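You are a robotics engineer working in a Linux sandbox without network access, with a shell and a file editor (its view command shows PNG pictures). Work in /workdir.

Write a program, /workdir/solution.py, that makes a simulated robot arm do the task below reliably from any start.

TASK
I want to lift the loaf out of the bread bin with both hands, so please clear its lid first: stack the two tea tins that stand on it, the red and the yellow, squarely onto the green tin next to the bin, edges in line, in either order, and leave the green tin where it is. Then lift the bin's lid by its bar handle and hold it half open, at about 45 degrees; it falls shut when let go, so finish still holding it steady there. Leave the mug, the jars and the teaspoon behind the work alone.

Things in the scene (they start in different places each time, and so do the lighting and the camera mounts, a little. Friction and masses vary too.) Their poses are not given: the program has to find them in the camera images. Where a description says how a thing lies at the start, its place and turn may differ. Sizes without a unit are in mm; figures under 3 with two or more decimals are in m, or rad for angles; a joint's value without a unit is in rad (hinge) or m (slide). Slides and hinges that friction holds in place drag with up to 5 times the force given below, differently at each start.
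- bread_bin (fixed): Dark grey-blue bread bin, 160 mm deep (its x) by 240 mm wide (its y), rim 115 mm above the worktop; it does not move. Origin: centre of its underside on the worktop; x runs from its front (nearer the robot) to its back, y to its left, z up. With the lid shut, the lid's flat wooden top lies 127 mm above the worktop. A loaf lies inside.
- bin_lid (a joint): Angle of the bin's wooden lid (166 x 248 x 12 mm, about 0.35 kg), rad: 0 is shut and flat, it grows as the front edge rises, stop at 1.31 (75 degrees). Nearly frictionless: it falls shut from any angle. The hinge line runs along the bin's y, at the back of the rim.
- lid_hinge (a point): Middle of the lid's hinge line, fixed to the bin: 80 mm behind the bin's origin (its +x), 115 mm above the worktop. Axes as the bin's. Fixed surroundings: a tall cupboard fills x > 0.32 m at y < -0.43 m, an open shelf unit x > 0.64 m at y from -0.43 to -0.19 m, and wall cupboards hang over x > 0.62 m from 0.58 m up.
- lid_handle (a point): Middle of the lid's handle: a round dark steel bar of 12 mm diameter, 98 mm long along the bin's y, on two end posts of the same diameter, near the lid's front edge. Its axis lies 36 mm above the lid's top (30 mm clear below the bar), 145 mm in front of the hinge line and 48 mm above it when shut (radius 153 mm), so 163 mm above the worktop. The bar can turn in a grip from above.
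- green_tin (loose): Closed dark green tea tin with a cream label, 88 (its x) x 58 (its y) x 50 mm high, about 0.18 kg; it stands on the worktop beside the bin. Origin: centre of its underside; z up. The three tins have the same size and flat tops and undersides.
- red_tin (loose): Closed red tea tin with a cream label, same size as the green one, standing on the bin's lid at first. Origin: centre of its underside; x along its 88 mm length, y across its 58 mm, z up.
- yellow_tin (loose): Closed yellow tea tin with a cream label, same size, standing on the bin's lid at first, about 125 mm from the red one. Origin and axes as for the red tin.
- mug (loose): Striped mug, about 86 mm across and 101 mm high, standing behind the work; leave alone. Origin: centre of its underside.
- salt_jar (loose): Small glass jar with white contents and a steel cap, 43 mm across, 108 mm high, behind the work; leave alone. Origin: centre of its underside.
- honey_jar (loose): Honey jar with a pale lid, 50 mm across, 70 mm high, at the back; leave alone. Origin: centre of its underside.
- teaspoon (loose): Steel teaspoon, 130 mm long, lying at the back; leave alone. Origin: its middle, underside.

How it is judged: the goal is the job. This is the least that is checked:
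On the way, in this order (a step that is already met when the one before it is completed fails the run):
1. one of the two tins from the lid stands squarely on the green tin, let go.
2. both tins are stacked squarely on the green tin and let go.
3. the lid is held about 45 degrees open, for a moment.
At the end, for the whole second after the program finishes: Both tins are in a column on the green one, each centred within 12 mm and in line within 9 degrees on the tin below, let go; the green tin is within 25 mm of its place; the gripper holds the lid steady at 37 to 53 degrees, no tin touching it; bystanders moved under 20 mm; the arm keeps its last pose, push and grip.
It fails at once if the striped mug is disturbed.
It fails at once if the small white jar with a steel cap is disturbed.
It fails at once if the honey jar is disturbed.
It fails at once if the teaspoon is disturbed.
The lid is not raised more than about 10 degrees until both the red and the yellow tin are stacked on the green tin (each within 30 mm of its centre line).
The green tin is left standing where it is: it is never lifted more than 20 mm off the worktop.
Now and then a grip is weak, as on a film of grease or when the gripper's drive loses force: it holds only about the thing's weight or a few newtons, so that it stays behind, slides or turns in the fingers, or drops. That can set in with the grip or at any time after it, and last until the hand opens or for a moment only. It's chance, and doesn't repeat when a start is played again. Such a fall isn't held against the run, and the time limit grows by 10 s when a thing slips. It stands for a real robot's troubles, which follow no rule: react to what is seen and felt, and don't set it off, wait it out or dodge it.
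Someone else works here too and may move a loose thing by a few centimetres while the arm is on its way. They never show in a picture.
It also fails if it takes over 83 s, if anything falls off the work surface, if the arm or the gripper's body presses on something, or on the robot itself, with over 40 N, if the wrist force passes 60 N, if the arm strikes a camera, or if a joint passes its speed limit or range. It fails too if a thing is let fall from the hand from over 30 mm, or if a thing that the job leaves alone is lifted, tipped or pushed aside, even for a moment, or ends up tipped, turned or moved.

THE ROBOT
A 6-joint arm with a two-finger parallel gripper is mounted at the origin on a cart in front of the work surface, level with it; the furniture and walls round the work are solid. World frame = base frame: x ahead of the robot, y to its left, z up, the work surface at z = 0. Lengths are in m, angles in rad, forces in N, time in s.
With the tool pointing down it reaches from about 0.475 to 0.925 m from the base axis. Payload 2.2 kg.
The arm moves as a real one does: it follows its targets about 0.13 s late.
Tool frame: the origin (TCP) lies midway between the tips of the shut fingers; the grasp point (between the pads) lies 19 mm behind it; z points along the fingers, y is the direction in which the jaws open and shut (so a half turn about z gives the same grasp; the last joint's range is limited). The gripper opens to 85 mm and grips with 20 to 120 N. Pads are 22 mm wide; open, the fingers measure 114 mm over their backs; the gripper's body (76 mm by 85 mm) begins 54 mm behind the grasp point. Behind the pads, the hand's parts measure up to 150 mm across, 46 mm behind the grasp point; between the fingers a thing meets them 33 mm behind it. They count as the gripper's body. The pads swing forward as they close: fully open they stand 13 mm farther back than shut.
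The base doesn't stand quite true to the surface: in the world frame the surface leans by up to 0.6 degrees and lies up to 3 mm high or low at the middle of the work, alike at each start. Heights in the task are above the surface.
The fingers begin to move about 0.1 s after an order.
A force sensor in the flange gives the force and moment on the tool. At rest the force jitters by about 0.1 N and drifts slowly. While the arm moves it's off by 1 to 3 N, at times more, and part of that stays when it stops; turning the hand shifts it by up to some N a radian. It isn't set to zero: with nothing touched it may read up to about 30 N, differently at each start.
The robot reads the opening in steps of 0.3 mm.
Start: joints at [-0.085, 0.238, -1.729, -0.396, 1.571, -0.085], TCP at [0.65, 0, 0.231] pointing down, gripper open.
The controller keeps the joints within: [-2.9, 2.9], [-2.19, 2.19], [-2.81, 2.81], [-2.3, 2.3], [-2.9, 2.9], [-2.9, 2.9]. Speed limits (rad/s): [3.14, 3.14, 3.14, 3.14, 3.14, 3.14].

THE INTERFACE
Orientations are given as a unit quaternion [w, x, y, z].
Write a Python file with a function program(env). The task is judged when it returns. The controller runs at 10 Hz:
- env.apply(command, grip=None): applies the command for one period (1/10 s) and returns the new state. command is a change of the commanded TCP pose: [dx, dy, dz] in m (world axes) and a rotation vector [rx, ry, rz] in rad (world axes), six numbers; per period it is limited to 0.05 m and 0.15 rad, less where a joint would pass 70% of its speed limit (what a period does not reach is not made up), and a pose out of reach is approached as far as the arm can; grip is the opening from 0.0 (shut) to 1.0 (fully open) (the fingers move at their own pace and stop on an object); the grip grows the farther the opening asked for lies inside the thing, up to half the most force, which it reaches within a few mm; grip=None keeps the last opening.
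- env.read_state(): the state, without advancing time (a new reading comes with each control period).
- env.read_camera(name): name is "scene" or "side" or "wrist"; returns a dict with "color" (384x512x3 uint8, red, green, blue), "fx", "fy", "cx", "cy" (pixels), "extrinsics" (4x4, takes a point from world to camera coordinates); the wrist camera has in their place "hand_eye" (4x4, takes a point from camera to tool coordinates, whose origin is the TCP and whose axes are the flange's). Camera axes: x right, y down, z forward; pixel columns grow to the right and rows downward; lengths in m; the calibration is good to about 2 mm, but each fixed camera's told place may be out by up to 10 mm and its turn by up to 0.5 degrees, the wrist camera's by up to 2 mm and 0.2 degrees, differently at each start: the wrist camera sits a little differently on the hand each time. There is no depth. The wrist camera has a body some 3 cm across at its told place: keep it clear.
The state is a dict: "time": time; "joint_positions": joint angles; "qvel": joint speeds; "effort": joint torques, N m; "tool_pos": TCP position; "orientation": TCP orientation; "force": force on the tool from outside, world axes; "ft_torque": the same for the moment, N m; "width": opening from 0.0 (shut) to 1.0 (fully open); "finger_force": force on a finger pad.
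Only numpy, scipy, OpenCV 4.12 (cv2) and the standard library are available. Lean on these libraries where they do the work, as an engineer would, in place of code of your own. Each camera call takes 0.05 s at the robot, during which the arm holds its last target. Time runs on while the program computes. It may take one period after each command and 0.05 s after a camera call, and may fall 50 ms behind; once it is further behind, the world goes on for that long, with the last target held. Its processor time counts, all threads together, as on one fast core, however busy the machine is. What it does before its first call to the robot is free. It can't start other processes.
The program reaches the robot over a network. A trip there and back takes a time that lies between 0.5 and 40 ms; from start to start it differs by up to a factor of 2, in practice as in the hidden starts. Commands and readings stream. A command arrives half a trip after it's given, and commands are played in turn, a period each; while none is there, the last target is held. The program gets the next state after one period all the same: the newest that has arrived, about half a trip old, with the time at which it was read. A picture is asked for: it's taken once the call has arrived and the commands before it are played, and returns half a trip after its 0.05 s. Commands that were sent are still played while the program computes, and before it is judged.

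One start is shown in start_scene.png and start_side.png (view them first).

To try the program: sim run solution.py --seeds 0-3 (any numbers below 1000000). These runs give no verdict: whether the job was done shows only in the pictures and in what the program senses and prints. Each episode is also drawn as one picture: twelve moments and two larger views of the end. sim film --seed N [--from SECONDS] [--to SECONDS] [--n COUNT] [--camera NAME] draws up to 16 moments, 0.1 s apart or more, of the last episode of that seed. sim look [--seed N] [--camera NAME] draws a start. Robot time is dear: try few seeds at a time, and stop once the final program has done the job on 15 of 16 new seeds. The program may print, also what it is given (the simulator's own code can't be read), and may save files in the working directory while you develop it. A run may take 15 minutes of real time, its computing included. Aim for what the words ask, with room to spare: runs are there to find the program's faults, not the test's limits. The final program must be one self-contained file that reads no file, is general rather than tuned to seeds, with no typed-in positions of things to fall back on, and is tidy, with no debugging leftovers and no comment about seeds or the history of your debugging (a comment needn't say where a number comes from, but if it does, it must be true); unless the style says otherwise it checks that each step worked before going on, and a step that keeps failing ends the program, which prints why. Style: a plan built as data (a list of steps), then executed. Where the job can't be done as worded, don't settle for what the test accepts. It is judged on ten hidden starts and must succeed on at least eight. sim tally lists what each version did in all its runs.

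View /workdir/start_scene.png

View /workdir/start_side.png

```bash
cd /workdir; ls -la; sim --help; sim run --help; sim look --help; sim film --help; nproc; python3 -c "import sys,scipy,numpy;print(sys.version,scipy.__version__,numpy.__version__)"
```

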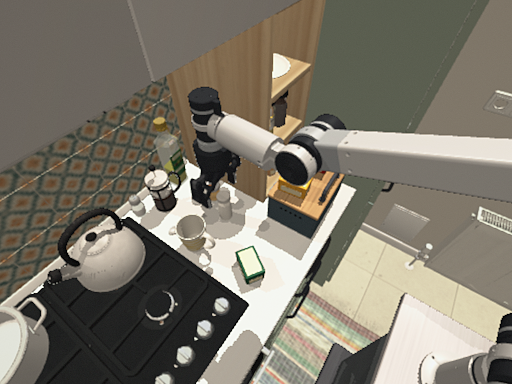

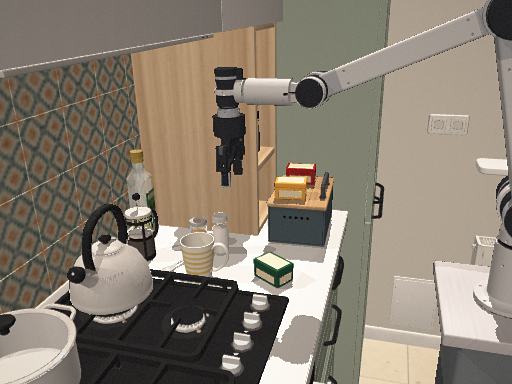

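```text
total 632
drwxr-xr-x  3 agent agent   4096 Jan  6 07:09 .
drwxr-xr-x 23 root  root    4096 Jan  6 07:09 ..
drwxr-xr-x  2 agent agent   4096 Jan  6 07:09 pics
-rw-r--r--  1 agent agent 305465 Jan  1  1970 start_scene.png
-rw-r--r--  1 agent agent 324941 Jan  1  1970 start_side.png
usage: sim [-h] {run,look,film,tally} ...

positional arguments:
  {run,look,film,tally}

options:
  -h, --help            show this help message and exit
usage: sim run [-h] [--seeds SEEDS] [--film] program

positional arguments:
  program

options:
  -h, --help     show this help message and exit
  --seeds SEEDS
  --film
usage: sim look [-h] [--seed SEED] [--camera CAMERA]

options:
  -h, --help       show this help message and exit
  --seed SEED
  --camera CAMERA
usage: sim film [-h] [--seed SEED] [--from START] [--to STOP] [--n N]
                [--camera CAMERA]

options:
  -h, --help       show this help message and exit
  --seed SEED
  --from START
  --to STOP
  --n N
  --camera CAMERA
4
3.13.15 (main, Aug  5 2026, 12:25:43) [GCC 15.3.0] 1.16.1 2.3.5
```

```bash
cd /workdir; for s in 0 1 2 3; do for c in scene side wrist; do sim look --seed $s --camera $c; done; done; ls -la pics; sim tally
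```

```text
picture: /workdir/pics/look_1.png
picture: /workdir/pics/look_2.png
picture: /workdir/pics/look_3.png
picture: /workdir/pics/look_4.png
picture: /workdir/pics/look_5.png
picture: /workdir/pics/look_6.png
picture: /workdir/pics/look_7.png
picture: /workdir/pics/look_8.png
picture: /workdir/pics/look_9.png
picture: /workdir/pics/look_10.png
picture: /workdir/pics/look_11.png
picture: /workdir/pics/look_12.png
total 3872
drwxr-xr-x 2 agent agent   4096 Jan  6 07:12 .
drwxr-xr-x 3 agent agent   4096 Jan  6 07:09 ..
-rw-r--r-- 1 agent agent 295659 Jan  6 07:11 look_1.png
-rw-r--r-- 1 agent agent 309025 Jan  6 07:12 look_10.png
-rw-r--r-- 1 agent agent 327849 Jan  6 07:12 look_11.png
-rw-r--r-- 1 agent agent 350115 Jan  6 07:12 look_12.png
-rw-r--r-- 1 agent agent 325103 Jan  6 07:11 look_2.png
-rw-r--r-- 1 agent agent 352151 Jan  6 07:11 look_3.png
-rw-r--r-- 1 agent agent 301296 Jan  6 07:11 look_4.png
-rw-r--r-- 1 agent agent 325511 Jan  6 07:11 look_5.png
-rw-r--r-- 1 agent agent 351240 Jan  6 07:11 look_6.png
-rw-r--r-- 1 agent agent 304477 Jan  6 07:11 look_7.png
-rw-r--r-- 1 agent agent 325749 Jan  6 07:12 look_8.png
-rw-r--r-- 1 agent agent 361621 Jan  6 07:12 look_9.png
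no runs yet
```

```bash
cd /workdir; python3 -c "
import cv2,numpy as np
I=[cv2.imread(f'pics/look_{i}.png') for i in range(1,13)]
cv2.imwrite('m.png',np.vstack([np.hstack(I[3*k:3*k+3]) for k in range(4)]))"
```

View /workdir/m.png

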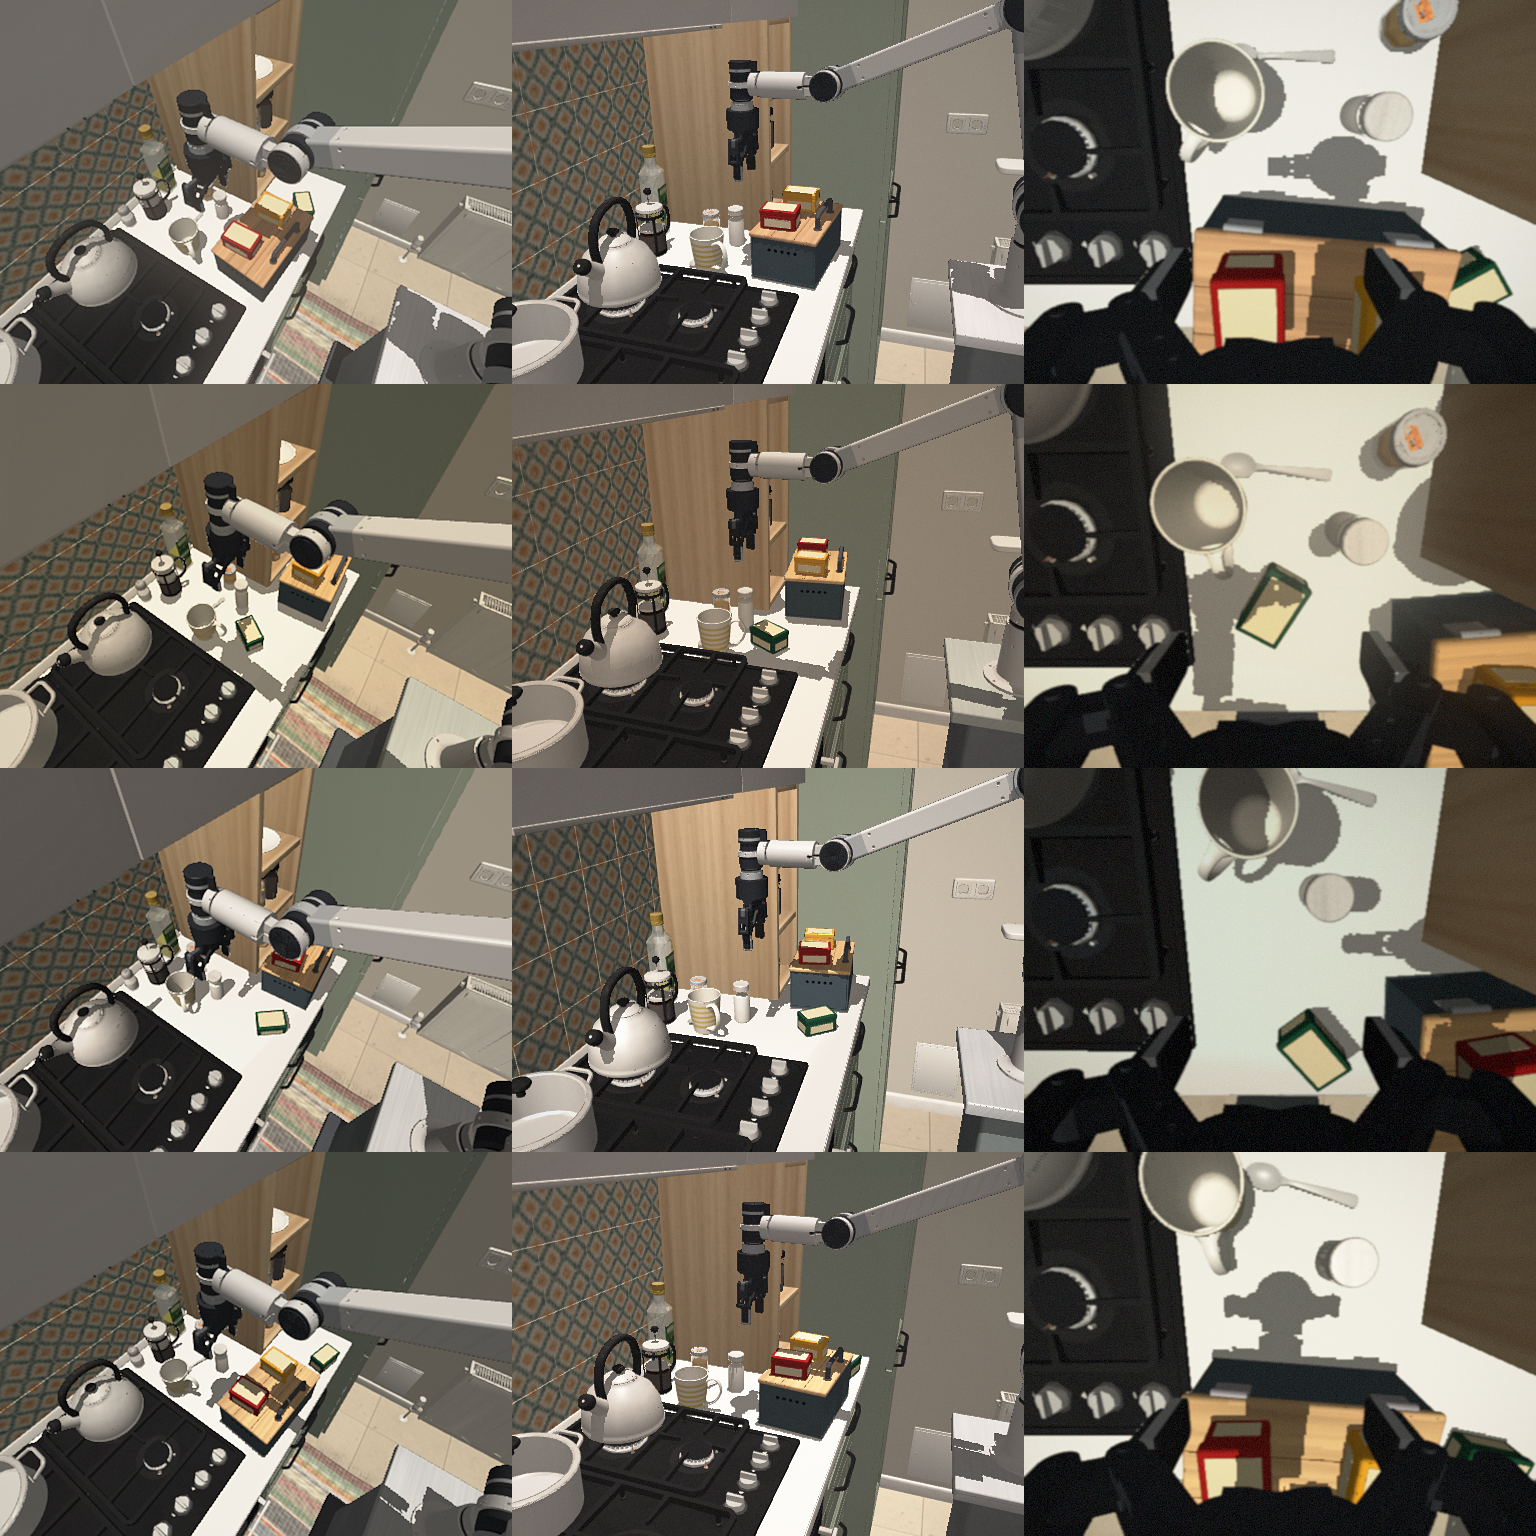

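```bash
cd /workdir; mkdir -p dev; cat > probe.py <<'E'
import numpy as np, pickle, time, os
from scipy.spatial.transform import Rotation as R
def rot(s):
    q=s['orientation']; return R.from_quat([q[1],q[2],q[3],q[0]])
def program(env):
    np.set_printoptions(precision=4,suppress=True)
    s=env.read_state(); print(s)
    log=[];shots=[]
    for n in ['scene','side','wrist']:
        c=env.read_camera(n); print(n,{k:v for k,v in c.items() if k!='color'}); shots.append((n,c,s))
    p=np.array(s['tool_pos']); r=rot(s); r0=r
    def go(P,Q,v=0.025):
        nonlocal p,r,s
        P=np.array(P); w=(Q*r.inv()).as_rotvec(); d=P-p
        n=int(max(np.linalg.norm(d)/v,np.linalg.norm(w)/0.1)*1.5)+1
        u=np.linspace(0,1,n+1); u=u*u*(3-2*u)
        for k in np.diff(u):
            s=env.apply(np.r_[d*k,w*k]); log.append(s)
        p=P;r=Q
        for i in range(6): s=env.apply(np.zeros(6)); log.append(s)
        print(P,s['tool_pos'],s['joint_positions'],s['force'],(rot(s)*Q.inv()).as_rotvec())
        for n in ['scene','side','wrist']: shots.append((n,env.read_camera(n),s))
    go([0.52,0,0.25],r0)
    go([0.49,0,0.33],r0)
    go([0.48,-0.12,0.33],r0)
    go([0.48,-0.25,0.33],r0)
    go([0.48,-0.25,0.26],r0)
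    go([0.5,-0.12,0.26],R.from_rotvec([0,0,0.8])*r0)
    go([0.5,-0.12,0.26],R.from_rotvec([0,0,-0.8])*r0)
    i=0
    while os.path.exists(f'dev/probe{i}.pkl'): i+=1
    pickle.dump((shots,log),open(f'dev/probe{i}.pkl','wb'))
E
sim run probe.py --seeds 0-1; ls dev
```

```text
seed 0: ran (14.75 s)
  peaks (forces smoothed over 0.04 s; joint_speed as a share of its limit): {'wrist_N': 2.68, 'joint_speed': 0.3}
  printed:
    {'time': 0.0, 'joint_positions': array([-0.0884,  0.2378, -1.7341, -0.3909,  1.5689, -0.085 ]), 'qvel': array([ 0.0025, -0.0017, -0.0036, -0.0011, -0.0031,  0.0001]), 'effort': array([  0.2205, -29.6833,  17.0456,  -3.7212,   0.07  ,   0.0014]), 'tool_pos': array([ 0.6468, -0.0024,  0.2275]), 'orientation': array([ 0.0005,  1.    , -0.0017, -0.0051]), 'force': array([ 3.0479,  5.0686, -8.4396]), 'ft_torque': array([ 0.0957, -0.0859, -0.0163]), 'finger_force': 0.0, 'width': 1.001334894613583}
    scene {'fx': 273.64539591271546, 'fy': 273.64539591271546, 'cx': 252.93997455713543, 'cy': 191.10814332025814, 'extrinsics': array([[-0.8589, -0.5121, -0.0087,  0.4514],
           [-0.3885,  0.6624, -0.6405,  0.422 ],
           [ 0.3337, -0.5468, -0.7679,  0.6329],
           [ 0.    ,  0.    ,  0.    ,  1.    ]])}
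    side {'fx': 481.0512899529705, 'fy': 481.0512899529705, 'cx': 256.5557766049842, 'cy': 196.41183519713707, 'extrinsics': array([[-0.9576, -0.2881, -0.0056,  0.5637],
           [-0.0999,  0.3504, -0.9313,  0.2241],
           [ 0.2703, -0.8912, -0.3643,  1.0664],
           [ 0.    ,  0.    ,  0.    ,  1.    ]])}
    wrist {'fx': 291.3041602249298, 'fy': 291.3041602249298, 'cx': 252.97795992277037, 'cy': 196.6006118406692, 'hand_eye': array([[-0.0003, -0.9594, -0.2819,  0.0712],
           [ 1.    , -0.0004,  0.    ,  0.0001],
           [-0.0002, -0.2819,  0.9594, -0.1427],
           [ 0.    ,  0.    ,  0.    ,  1.    ]])}
    [0.52 0.   0.25] [0.5232 0.0023 0.2538] [-0.1011 -0.1012 -2.0309 -0.3589  1.5706 -0.1009] [ 3.127   5.3239 -8.1257] [ 0.0008 -0.0102  0.0032]
    [0.49 0.   0.33] [0.493  0.0025 0.3335] [-0.1071 -0.2354 -1.9321 -0.1252  1.5709 -0.1071] [ 3.5385  5.4407 -9.2613] [ 0.0012 -0.0096  0.0034]
    [ 0.48 -0.12  0.33] [ 0.4829 -0.1181  0.3339] [-0.3509 -0.2247 -1.9231 -0.1275  1.5706 -0.3499] [ 2.305   5.5165 -8.891 ] [ 0.0009 -0.0101  0.0025]
    [ 0.48 -0.25  0.33] [ 0.4831 -0.2477  0.3339] [-0.5755 -0.1039 -1.8222 -0.1478  1.5707 -0.5754] [ 2.9307  5.8228 -9.3315] [ 0.0009 -0.0104  0.0033]
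    [ 0.48 -0.25  0.26] [ 0.4833 -0.2478  0.2643] [-0.5755 -0.0592 -1.9645 -0.3355  1.5709 -0.5754] [ 3.4363  5.5416 -8.6644] [ 0.0006 -0.0111  0.0033]
    [ 0.5  -0.12  0.26] [ 0.5024 -0.1206  0.2639] [-0.3404 -0.1281 -2.0274 -0.3288  1.5662 -1.1366] [-3.7536  4.2135 -7.9759] [ 0.0037 -0.0051 -0.0004]
    [ 0.5  -0.12  0.26] [ 0.5032 -0.1175  0.264 ] [-0.3363 -0.1284 -2.0274 -0.3286  1.5707  0.4643] [ 9.4543  1.5316 -8.7372] [-0.0069 -0.0082  0.0028]
seed 1: ran (14.56 s)
  peaks (forces smoothed over 0.04 s; joint_speed as a share of its limit): {'wrist_N': 2.63, 'joint_speed': 0.3}
  printed:
    {'time': 0.0, 'joint_positions': array([-0.0884,  0.2378, -1.7341, -0.3909,  1.5689, -0.0849]), 'qvel': array([-0.0001,  0.0002, -0.003 ,  0.0003,  0.0042,  0.0034]), 'effort': array([  0.2212, -29.6878,  17.0473,  -3.7207,   0.0739,   0.0032]), 'tool_pos': array([ 0.6468, -0.0024,  0.2274]), 'orientation': array([ 0.0005,  1.    , -0.0017, -0.0052]), 'force': array([ 0.5367, -5.395 , -2.1915]), 'ft_torque': array([-0.011 ,  0.0367, -0.0805]), 'finger_force': 0.0, 'width': 1.001334894613583}
    scene {'fx': 273.64539591271546, 'fy': 273.64539591271546, 'cx': 252.93997455713543, 'cy': 191.10814332025814, 'extrinsics': array([[-0.8199, -0.5726,  0.0023,  0.4736],
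           [-0.4408,  0.6286, -0.6407,  0.4447],
           [ 0.3654, -0.5263, -0.7678,  0.6187],
           [ 0.    ,  0.    ,  0.    ,  1.    ]])}
    side {'fx': 481.0512899529705, 'fy': 481.0512899529705, 'cx': 256.5557766049842, 'cy': 196.41183519713707, 'extrinsics': array([[-0.9628, -0.2702, -0.0003,  0.5618],
           [-0.1027,  0.3669, -0.9246,  0.2256],
           [ 0.2499, -0.8902, -0.381 ,  1.0897],
           [ 0.    ,  0.    ,  0.    ,  1.    ]])}
    wrist {'fx': 291.3041602249298, 'fy': 291.3041602249298, 'cx': 252.97795992277037, 'cy': 196.6006118406692, 'hand_eye': array([[-0.0003, -0.9594, -0.2819,  0.0712],
           [ 1.    , -0.0004,  0.    ,  0.0001],
           [-0.0002, -0.2819,  0.9594, -0.1427],
           [ 0.    ,  0.    ,  0.    ,  1.    ]])}
    [0.52 0.   0.25] [0.5232 0.0023 0.2538] [-0.1011 -0.1012 -2.0309 -0.3588  1.5705 -0.1009] [ 1.1797 -4.7045 -0.9474] [ 0.0008 -0.0102  0.0033]
    [0.49 0.   0.33] [0.4931 0.0025 0.3335] [-0.1071 -0.2354 -1.932  -0.1251  1.5709 -0.1071] [ 0.4557 -4.7307 -2.3626] [ 0.0012 -0.0097  0.0035]
    [ 0.48 -0.12  0.33] [ 0.483  -0.1181  0.3339] [-0.3509 -0.2246 -1.923  -0.1274  1.5706 -0.35  ] [ 0.1512 -4.392  -2.6357] [ 0.0009 -0.0102  0.0026]
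    [ 0.48 -0.25  0.33] [ 0.4831 -0.2477  0.334 ] [-0.5755 -0.1038 -1.8222 -0.1477  1.5706 -0.5754] [-0.3636 -4.4021 -2.4306] [ 0.0008 -0.0104  0.0033]
    [ 0.48 -0.25  0.26] [ 0.4833 -0.2478  0.2644] [-0.5755 -0.0592 -1.9644 -0.3354  1.5708 -0.5754] [ 0.6884 -5.1653 -1.7673] [ 0.0006 -0.0111  0.0034]
    [ 0.5  -0.12  0.26] [ 0.5023 -0.121   0.2639] [-0.3407 -0.128  -2.0273 -0.3287  1.5649 -1.1366] [ 3.783  -0.6778 -2.0332] [ 0.0025 -0.0047 -0.0006]
    [ 0.5  -0.12  0.26] [ 0.5032 -0.1175  0.264 ] [-0.3363 -0.1283 -2.0274 -0.3284  1.5707  0.4643] [-4.195  -5.9211 -1.375 ] [-0.0069 -0.0081  0.0029]
seed 0 drawn, picture: /workdir/pics/film_2_0.png
seed 1 drawn, picture: /workdir/pics/film_2_1.png
2 run
probe0.pkl
probe1.pkl
```

```bash
cd /workdir; python3 -c "
import cv2,numpy as np,pickle
for i in range(2):
    sh,log=pickle.load(open(f'dev/probe{i}.pkl','rb'))
    W=[c['color'][...,::-1] for n,c,s in sh if n=='wrist']
    S=[c['color'][...,::-1] for n,c,s in sh if n=='side']
    I=W[1:]+[S[2],S[4]]
    cv2.imwrite(f'm{i}.png',np.vstack([np.hstack(I[3*k:3*k+3]) for k in range(3)]))
np.set_printoptions(precision=4,suppress=True)
for s in log[:30]: print(round(s['time'],3),s['tool_pos'],s['force'])
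"
```

View /workdir/m0.png

View /workdir/m1.png

```text
0.325 [ 0.6467 -0.0024  0.2276] [ 2.9275  4.6507 -8.8011]
0.425 [ 0.6448 -0.0022  0.23  ] [ 3.4423  5.1297 -8.8441]
0.525 [ 0.6355 -0.0013  0.2327] [ 3.6893  5.0351 -9.585 ]
0.625 [ 0.6191 -0.0001  0.236 ] [ 3.0188  5.2203 -8.9621]
0.725 [0.5987 0.0006 0.2407] [ 3.1006  4.657  -8.7992]
0.825 [0.5762 0.0012 0.2452] [ 2.3802  4.9334 -8.6115]
0.925 [0.5548 0.0017 0.2492] [ 2.7783  5.1146 -9.46  ]
1.025 [0.5377 0.002  0.2523] [ 3.8841  5.9294 -8.7416]
1.125 [0.5277 0.0021 0.254 ] [ 2.3223  5.5682 -8.6719]
1.225 [0.5242 0.0023 0.2543] [ 3.5667  4.904  -8.5422]
1.325 [0.5234 0.0022 0.254 ] [ 2.8671  5.0247 -8.1985]
1.425 [0.5232 0.0022 0.2538] [ 3.0831  5.6823 -8.6294]
1.525 [0.5232 0.0023 0.2538] [ 2.8905  5.2786 -8.2773]
1.625 [0.5232 0.0023 0.2538] [ 3.127   5.3239 -8.1257]
1.967 [0.523  0.0024 0.2539] [ 3.9695  5.6694 -8.8516]
2.067 [0.5203 0.0026 0.2554] [  3.1107   4.6393 -10.3904]
2.167 [0.5158 0.0026 0.2643] [ 2.731   5.5184 -9.9756]
2.267 [0.5103 0.0026 0.2811] [ 2.1827  5.4828 -8.6105]
2.367 [0.5039 0.0026 0.3001] [ 2.0293  5.0283 -9.5737]
2.467 [0.498  0.0026 0.3172] [ 2.708   5.5858 -8.3255]
2.567 [0.4943 0.0026 0.328 ] [ 3.1409  5.2043 -8.078 ]
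2.667 [0.4929 0.0025 0.3318] [ 2.7107  5.4406 -8.9351]
2.767 [0.4926 0.0025 0.3324] [ 2.9223  5.5812 -9.5821]
2.867 [0.4927 0.0025 0.3328] [ 2.3044  4.7828 -9.0639]
2.967 [0.4929 0.0025 0.3332] [ 3.0499  5.4965 -8.5615]
3.067 [0.493  0.0025 0.3335] [ 3.5385  5.4407 -9.2613]
3.417 [0.4931 0.0024 0.3338] [ 3.2951  5.3661 -9.4423]
3.517 [0.4931 0.0013 0.3341] [ 2.3228  6.0467 -9.2932]
3.617 [ 0.4929 -0.006   0.335 ] [ 2.4602  4.9375 -9.559 ]
3.717 [ 0.4921 -0.0227  0.3357] [ 2.4701  5.8189 -9.5008]
```

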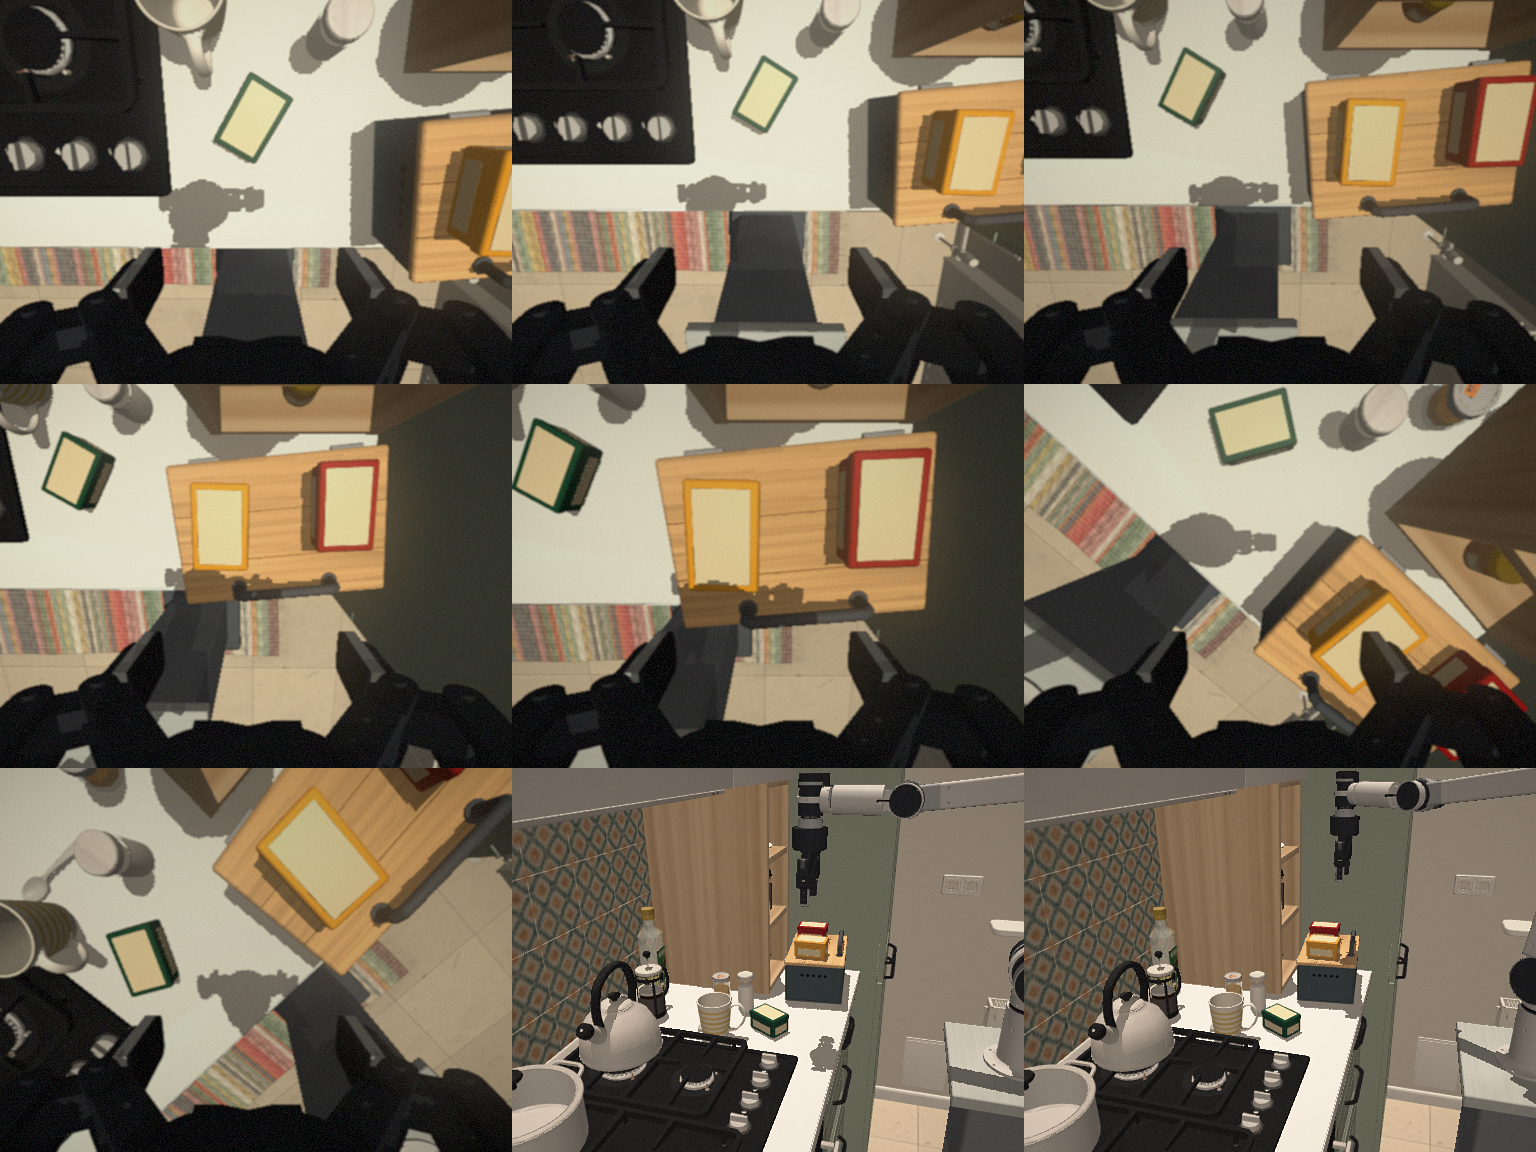

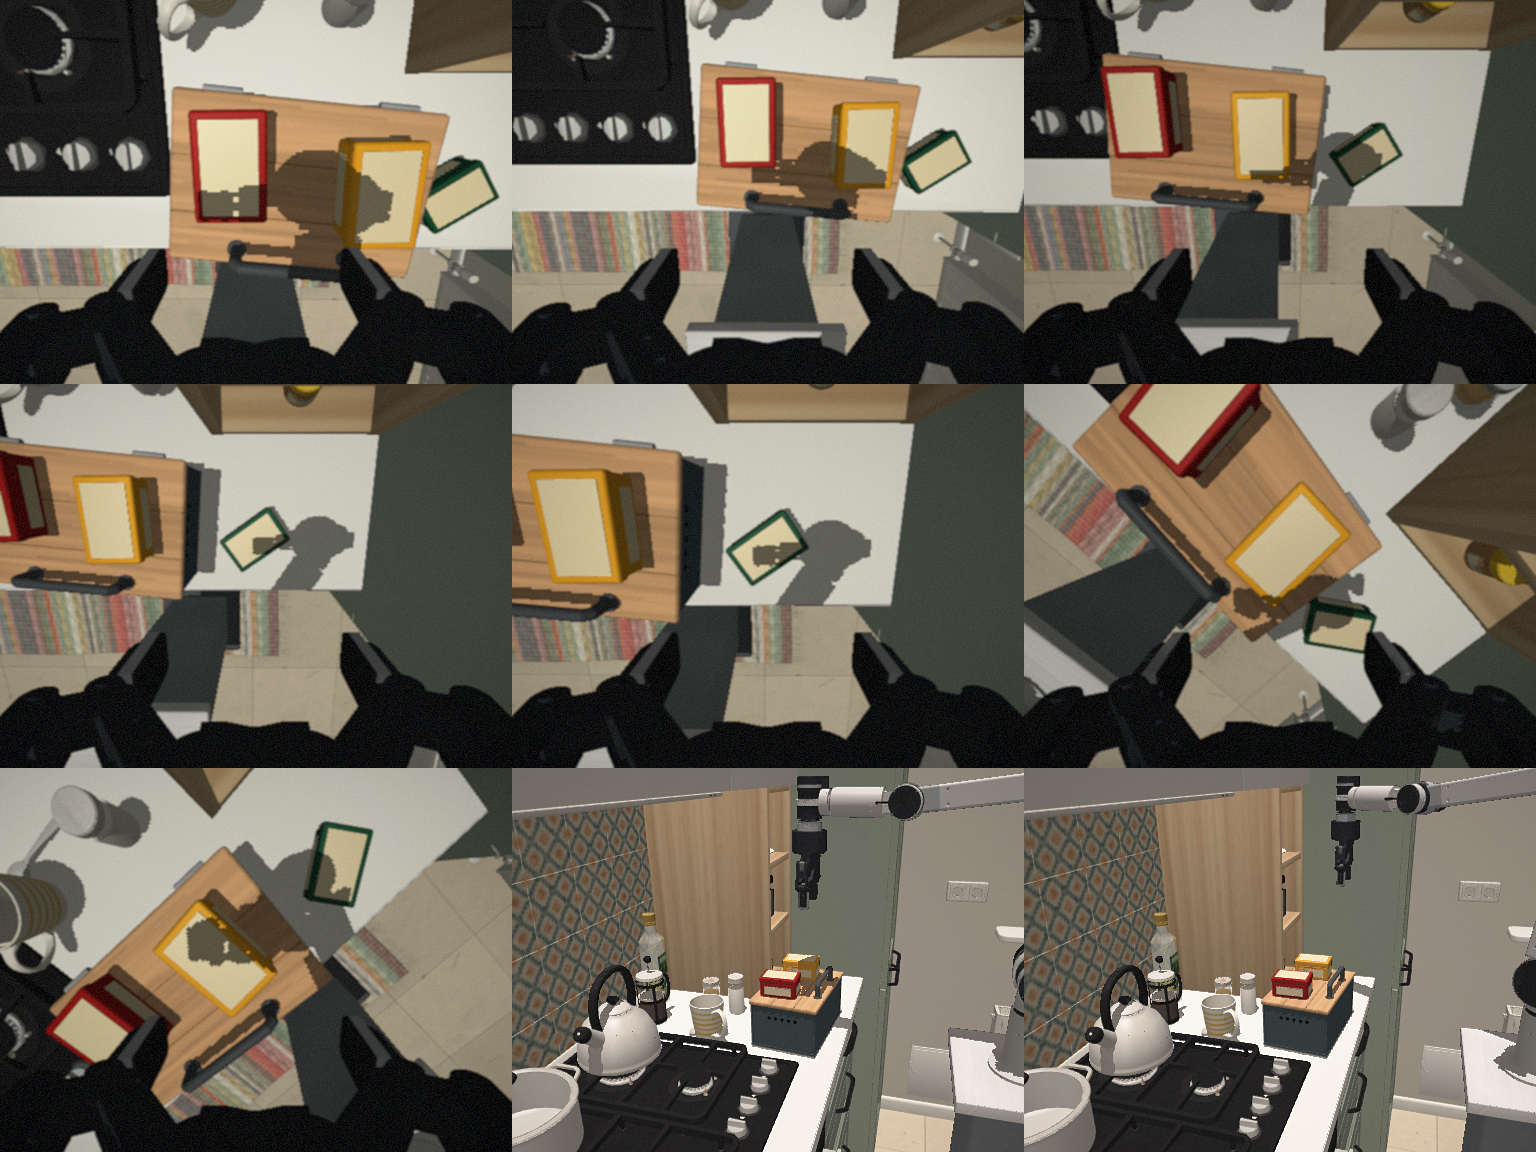

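```bash
cd /workdir; for s in $(seq 4 19); do sim look --seed $s --camera scene; done >looks.txt; python3 -c "
import cv2,numpy as np,pickle
from scipy.spatial.transform import Rotation as R
F=[l.split()[-1] for l in open('looks.txt')]
I=[cv2.resize(cv2.imread(f)[140:320,150:370],None,fx=2,fy=2) for f in F]
cv2.imwrite('m.png',np.vstack([np.hstack(I[4*k:4*k+4]) for k in range(4)]))
out=[]
for i,k in ((0,3),(0,4),(1,2),(1,4)):
    sh,log=pickle.load(open(f'dev/probe{i}.pkl','rb'))
    n,c,s=[x for x in sh if x[0]=='wrist'][k]
    q=s['orientation'];T=np.eye(4);T[:3,:3]=R.from_quat([*q[1:],q[0]]).as_matrix();T[:3,3]=s['tool_pos']
    E=np.linalg.inv(T@c['hand_eye']);K=np.array([[c['fx'],0,c['cx']],[0,c['fy'],c['cy']],[0,0,1]])
    row=[]
    for z in (.05,.177):
        A=np.array([[0,-.001,.78],[-.001,0,.2],[0,0,z],[0,0,1]])
        im=cv2.warpPerspective(c['color'][...,::-1],K@E[:3]@A,(680,380),flags=cv2.WARP_INVERSE_MAP|1)
        for x in range(80,380,100): cv2.line(im,(0,x),(680,x),(255,0,0),1)
        for x in range(0,680,100): cv2.line(im,(x,0),(x,380),(255,0,0),1)
        row.append(im)
    out.append(np.hstack(row))
cv2.imwrite('m0.png',np.vstack(out))
"
```

View /workdir/m.png

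View /workdir/m0.png

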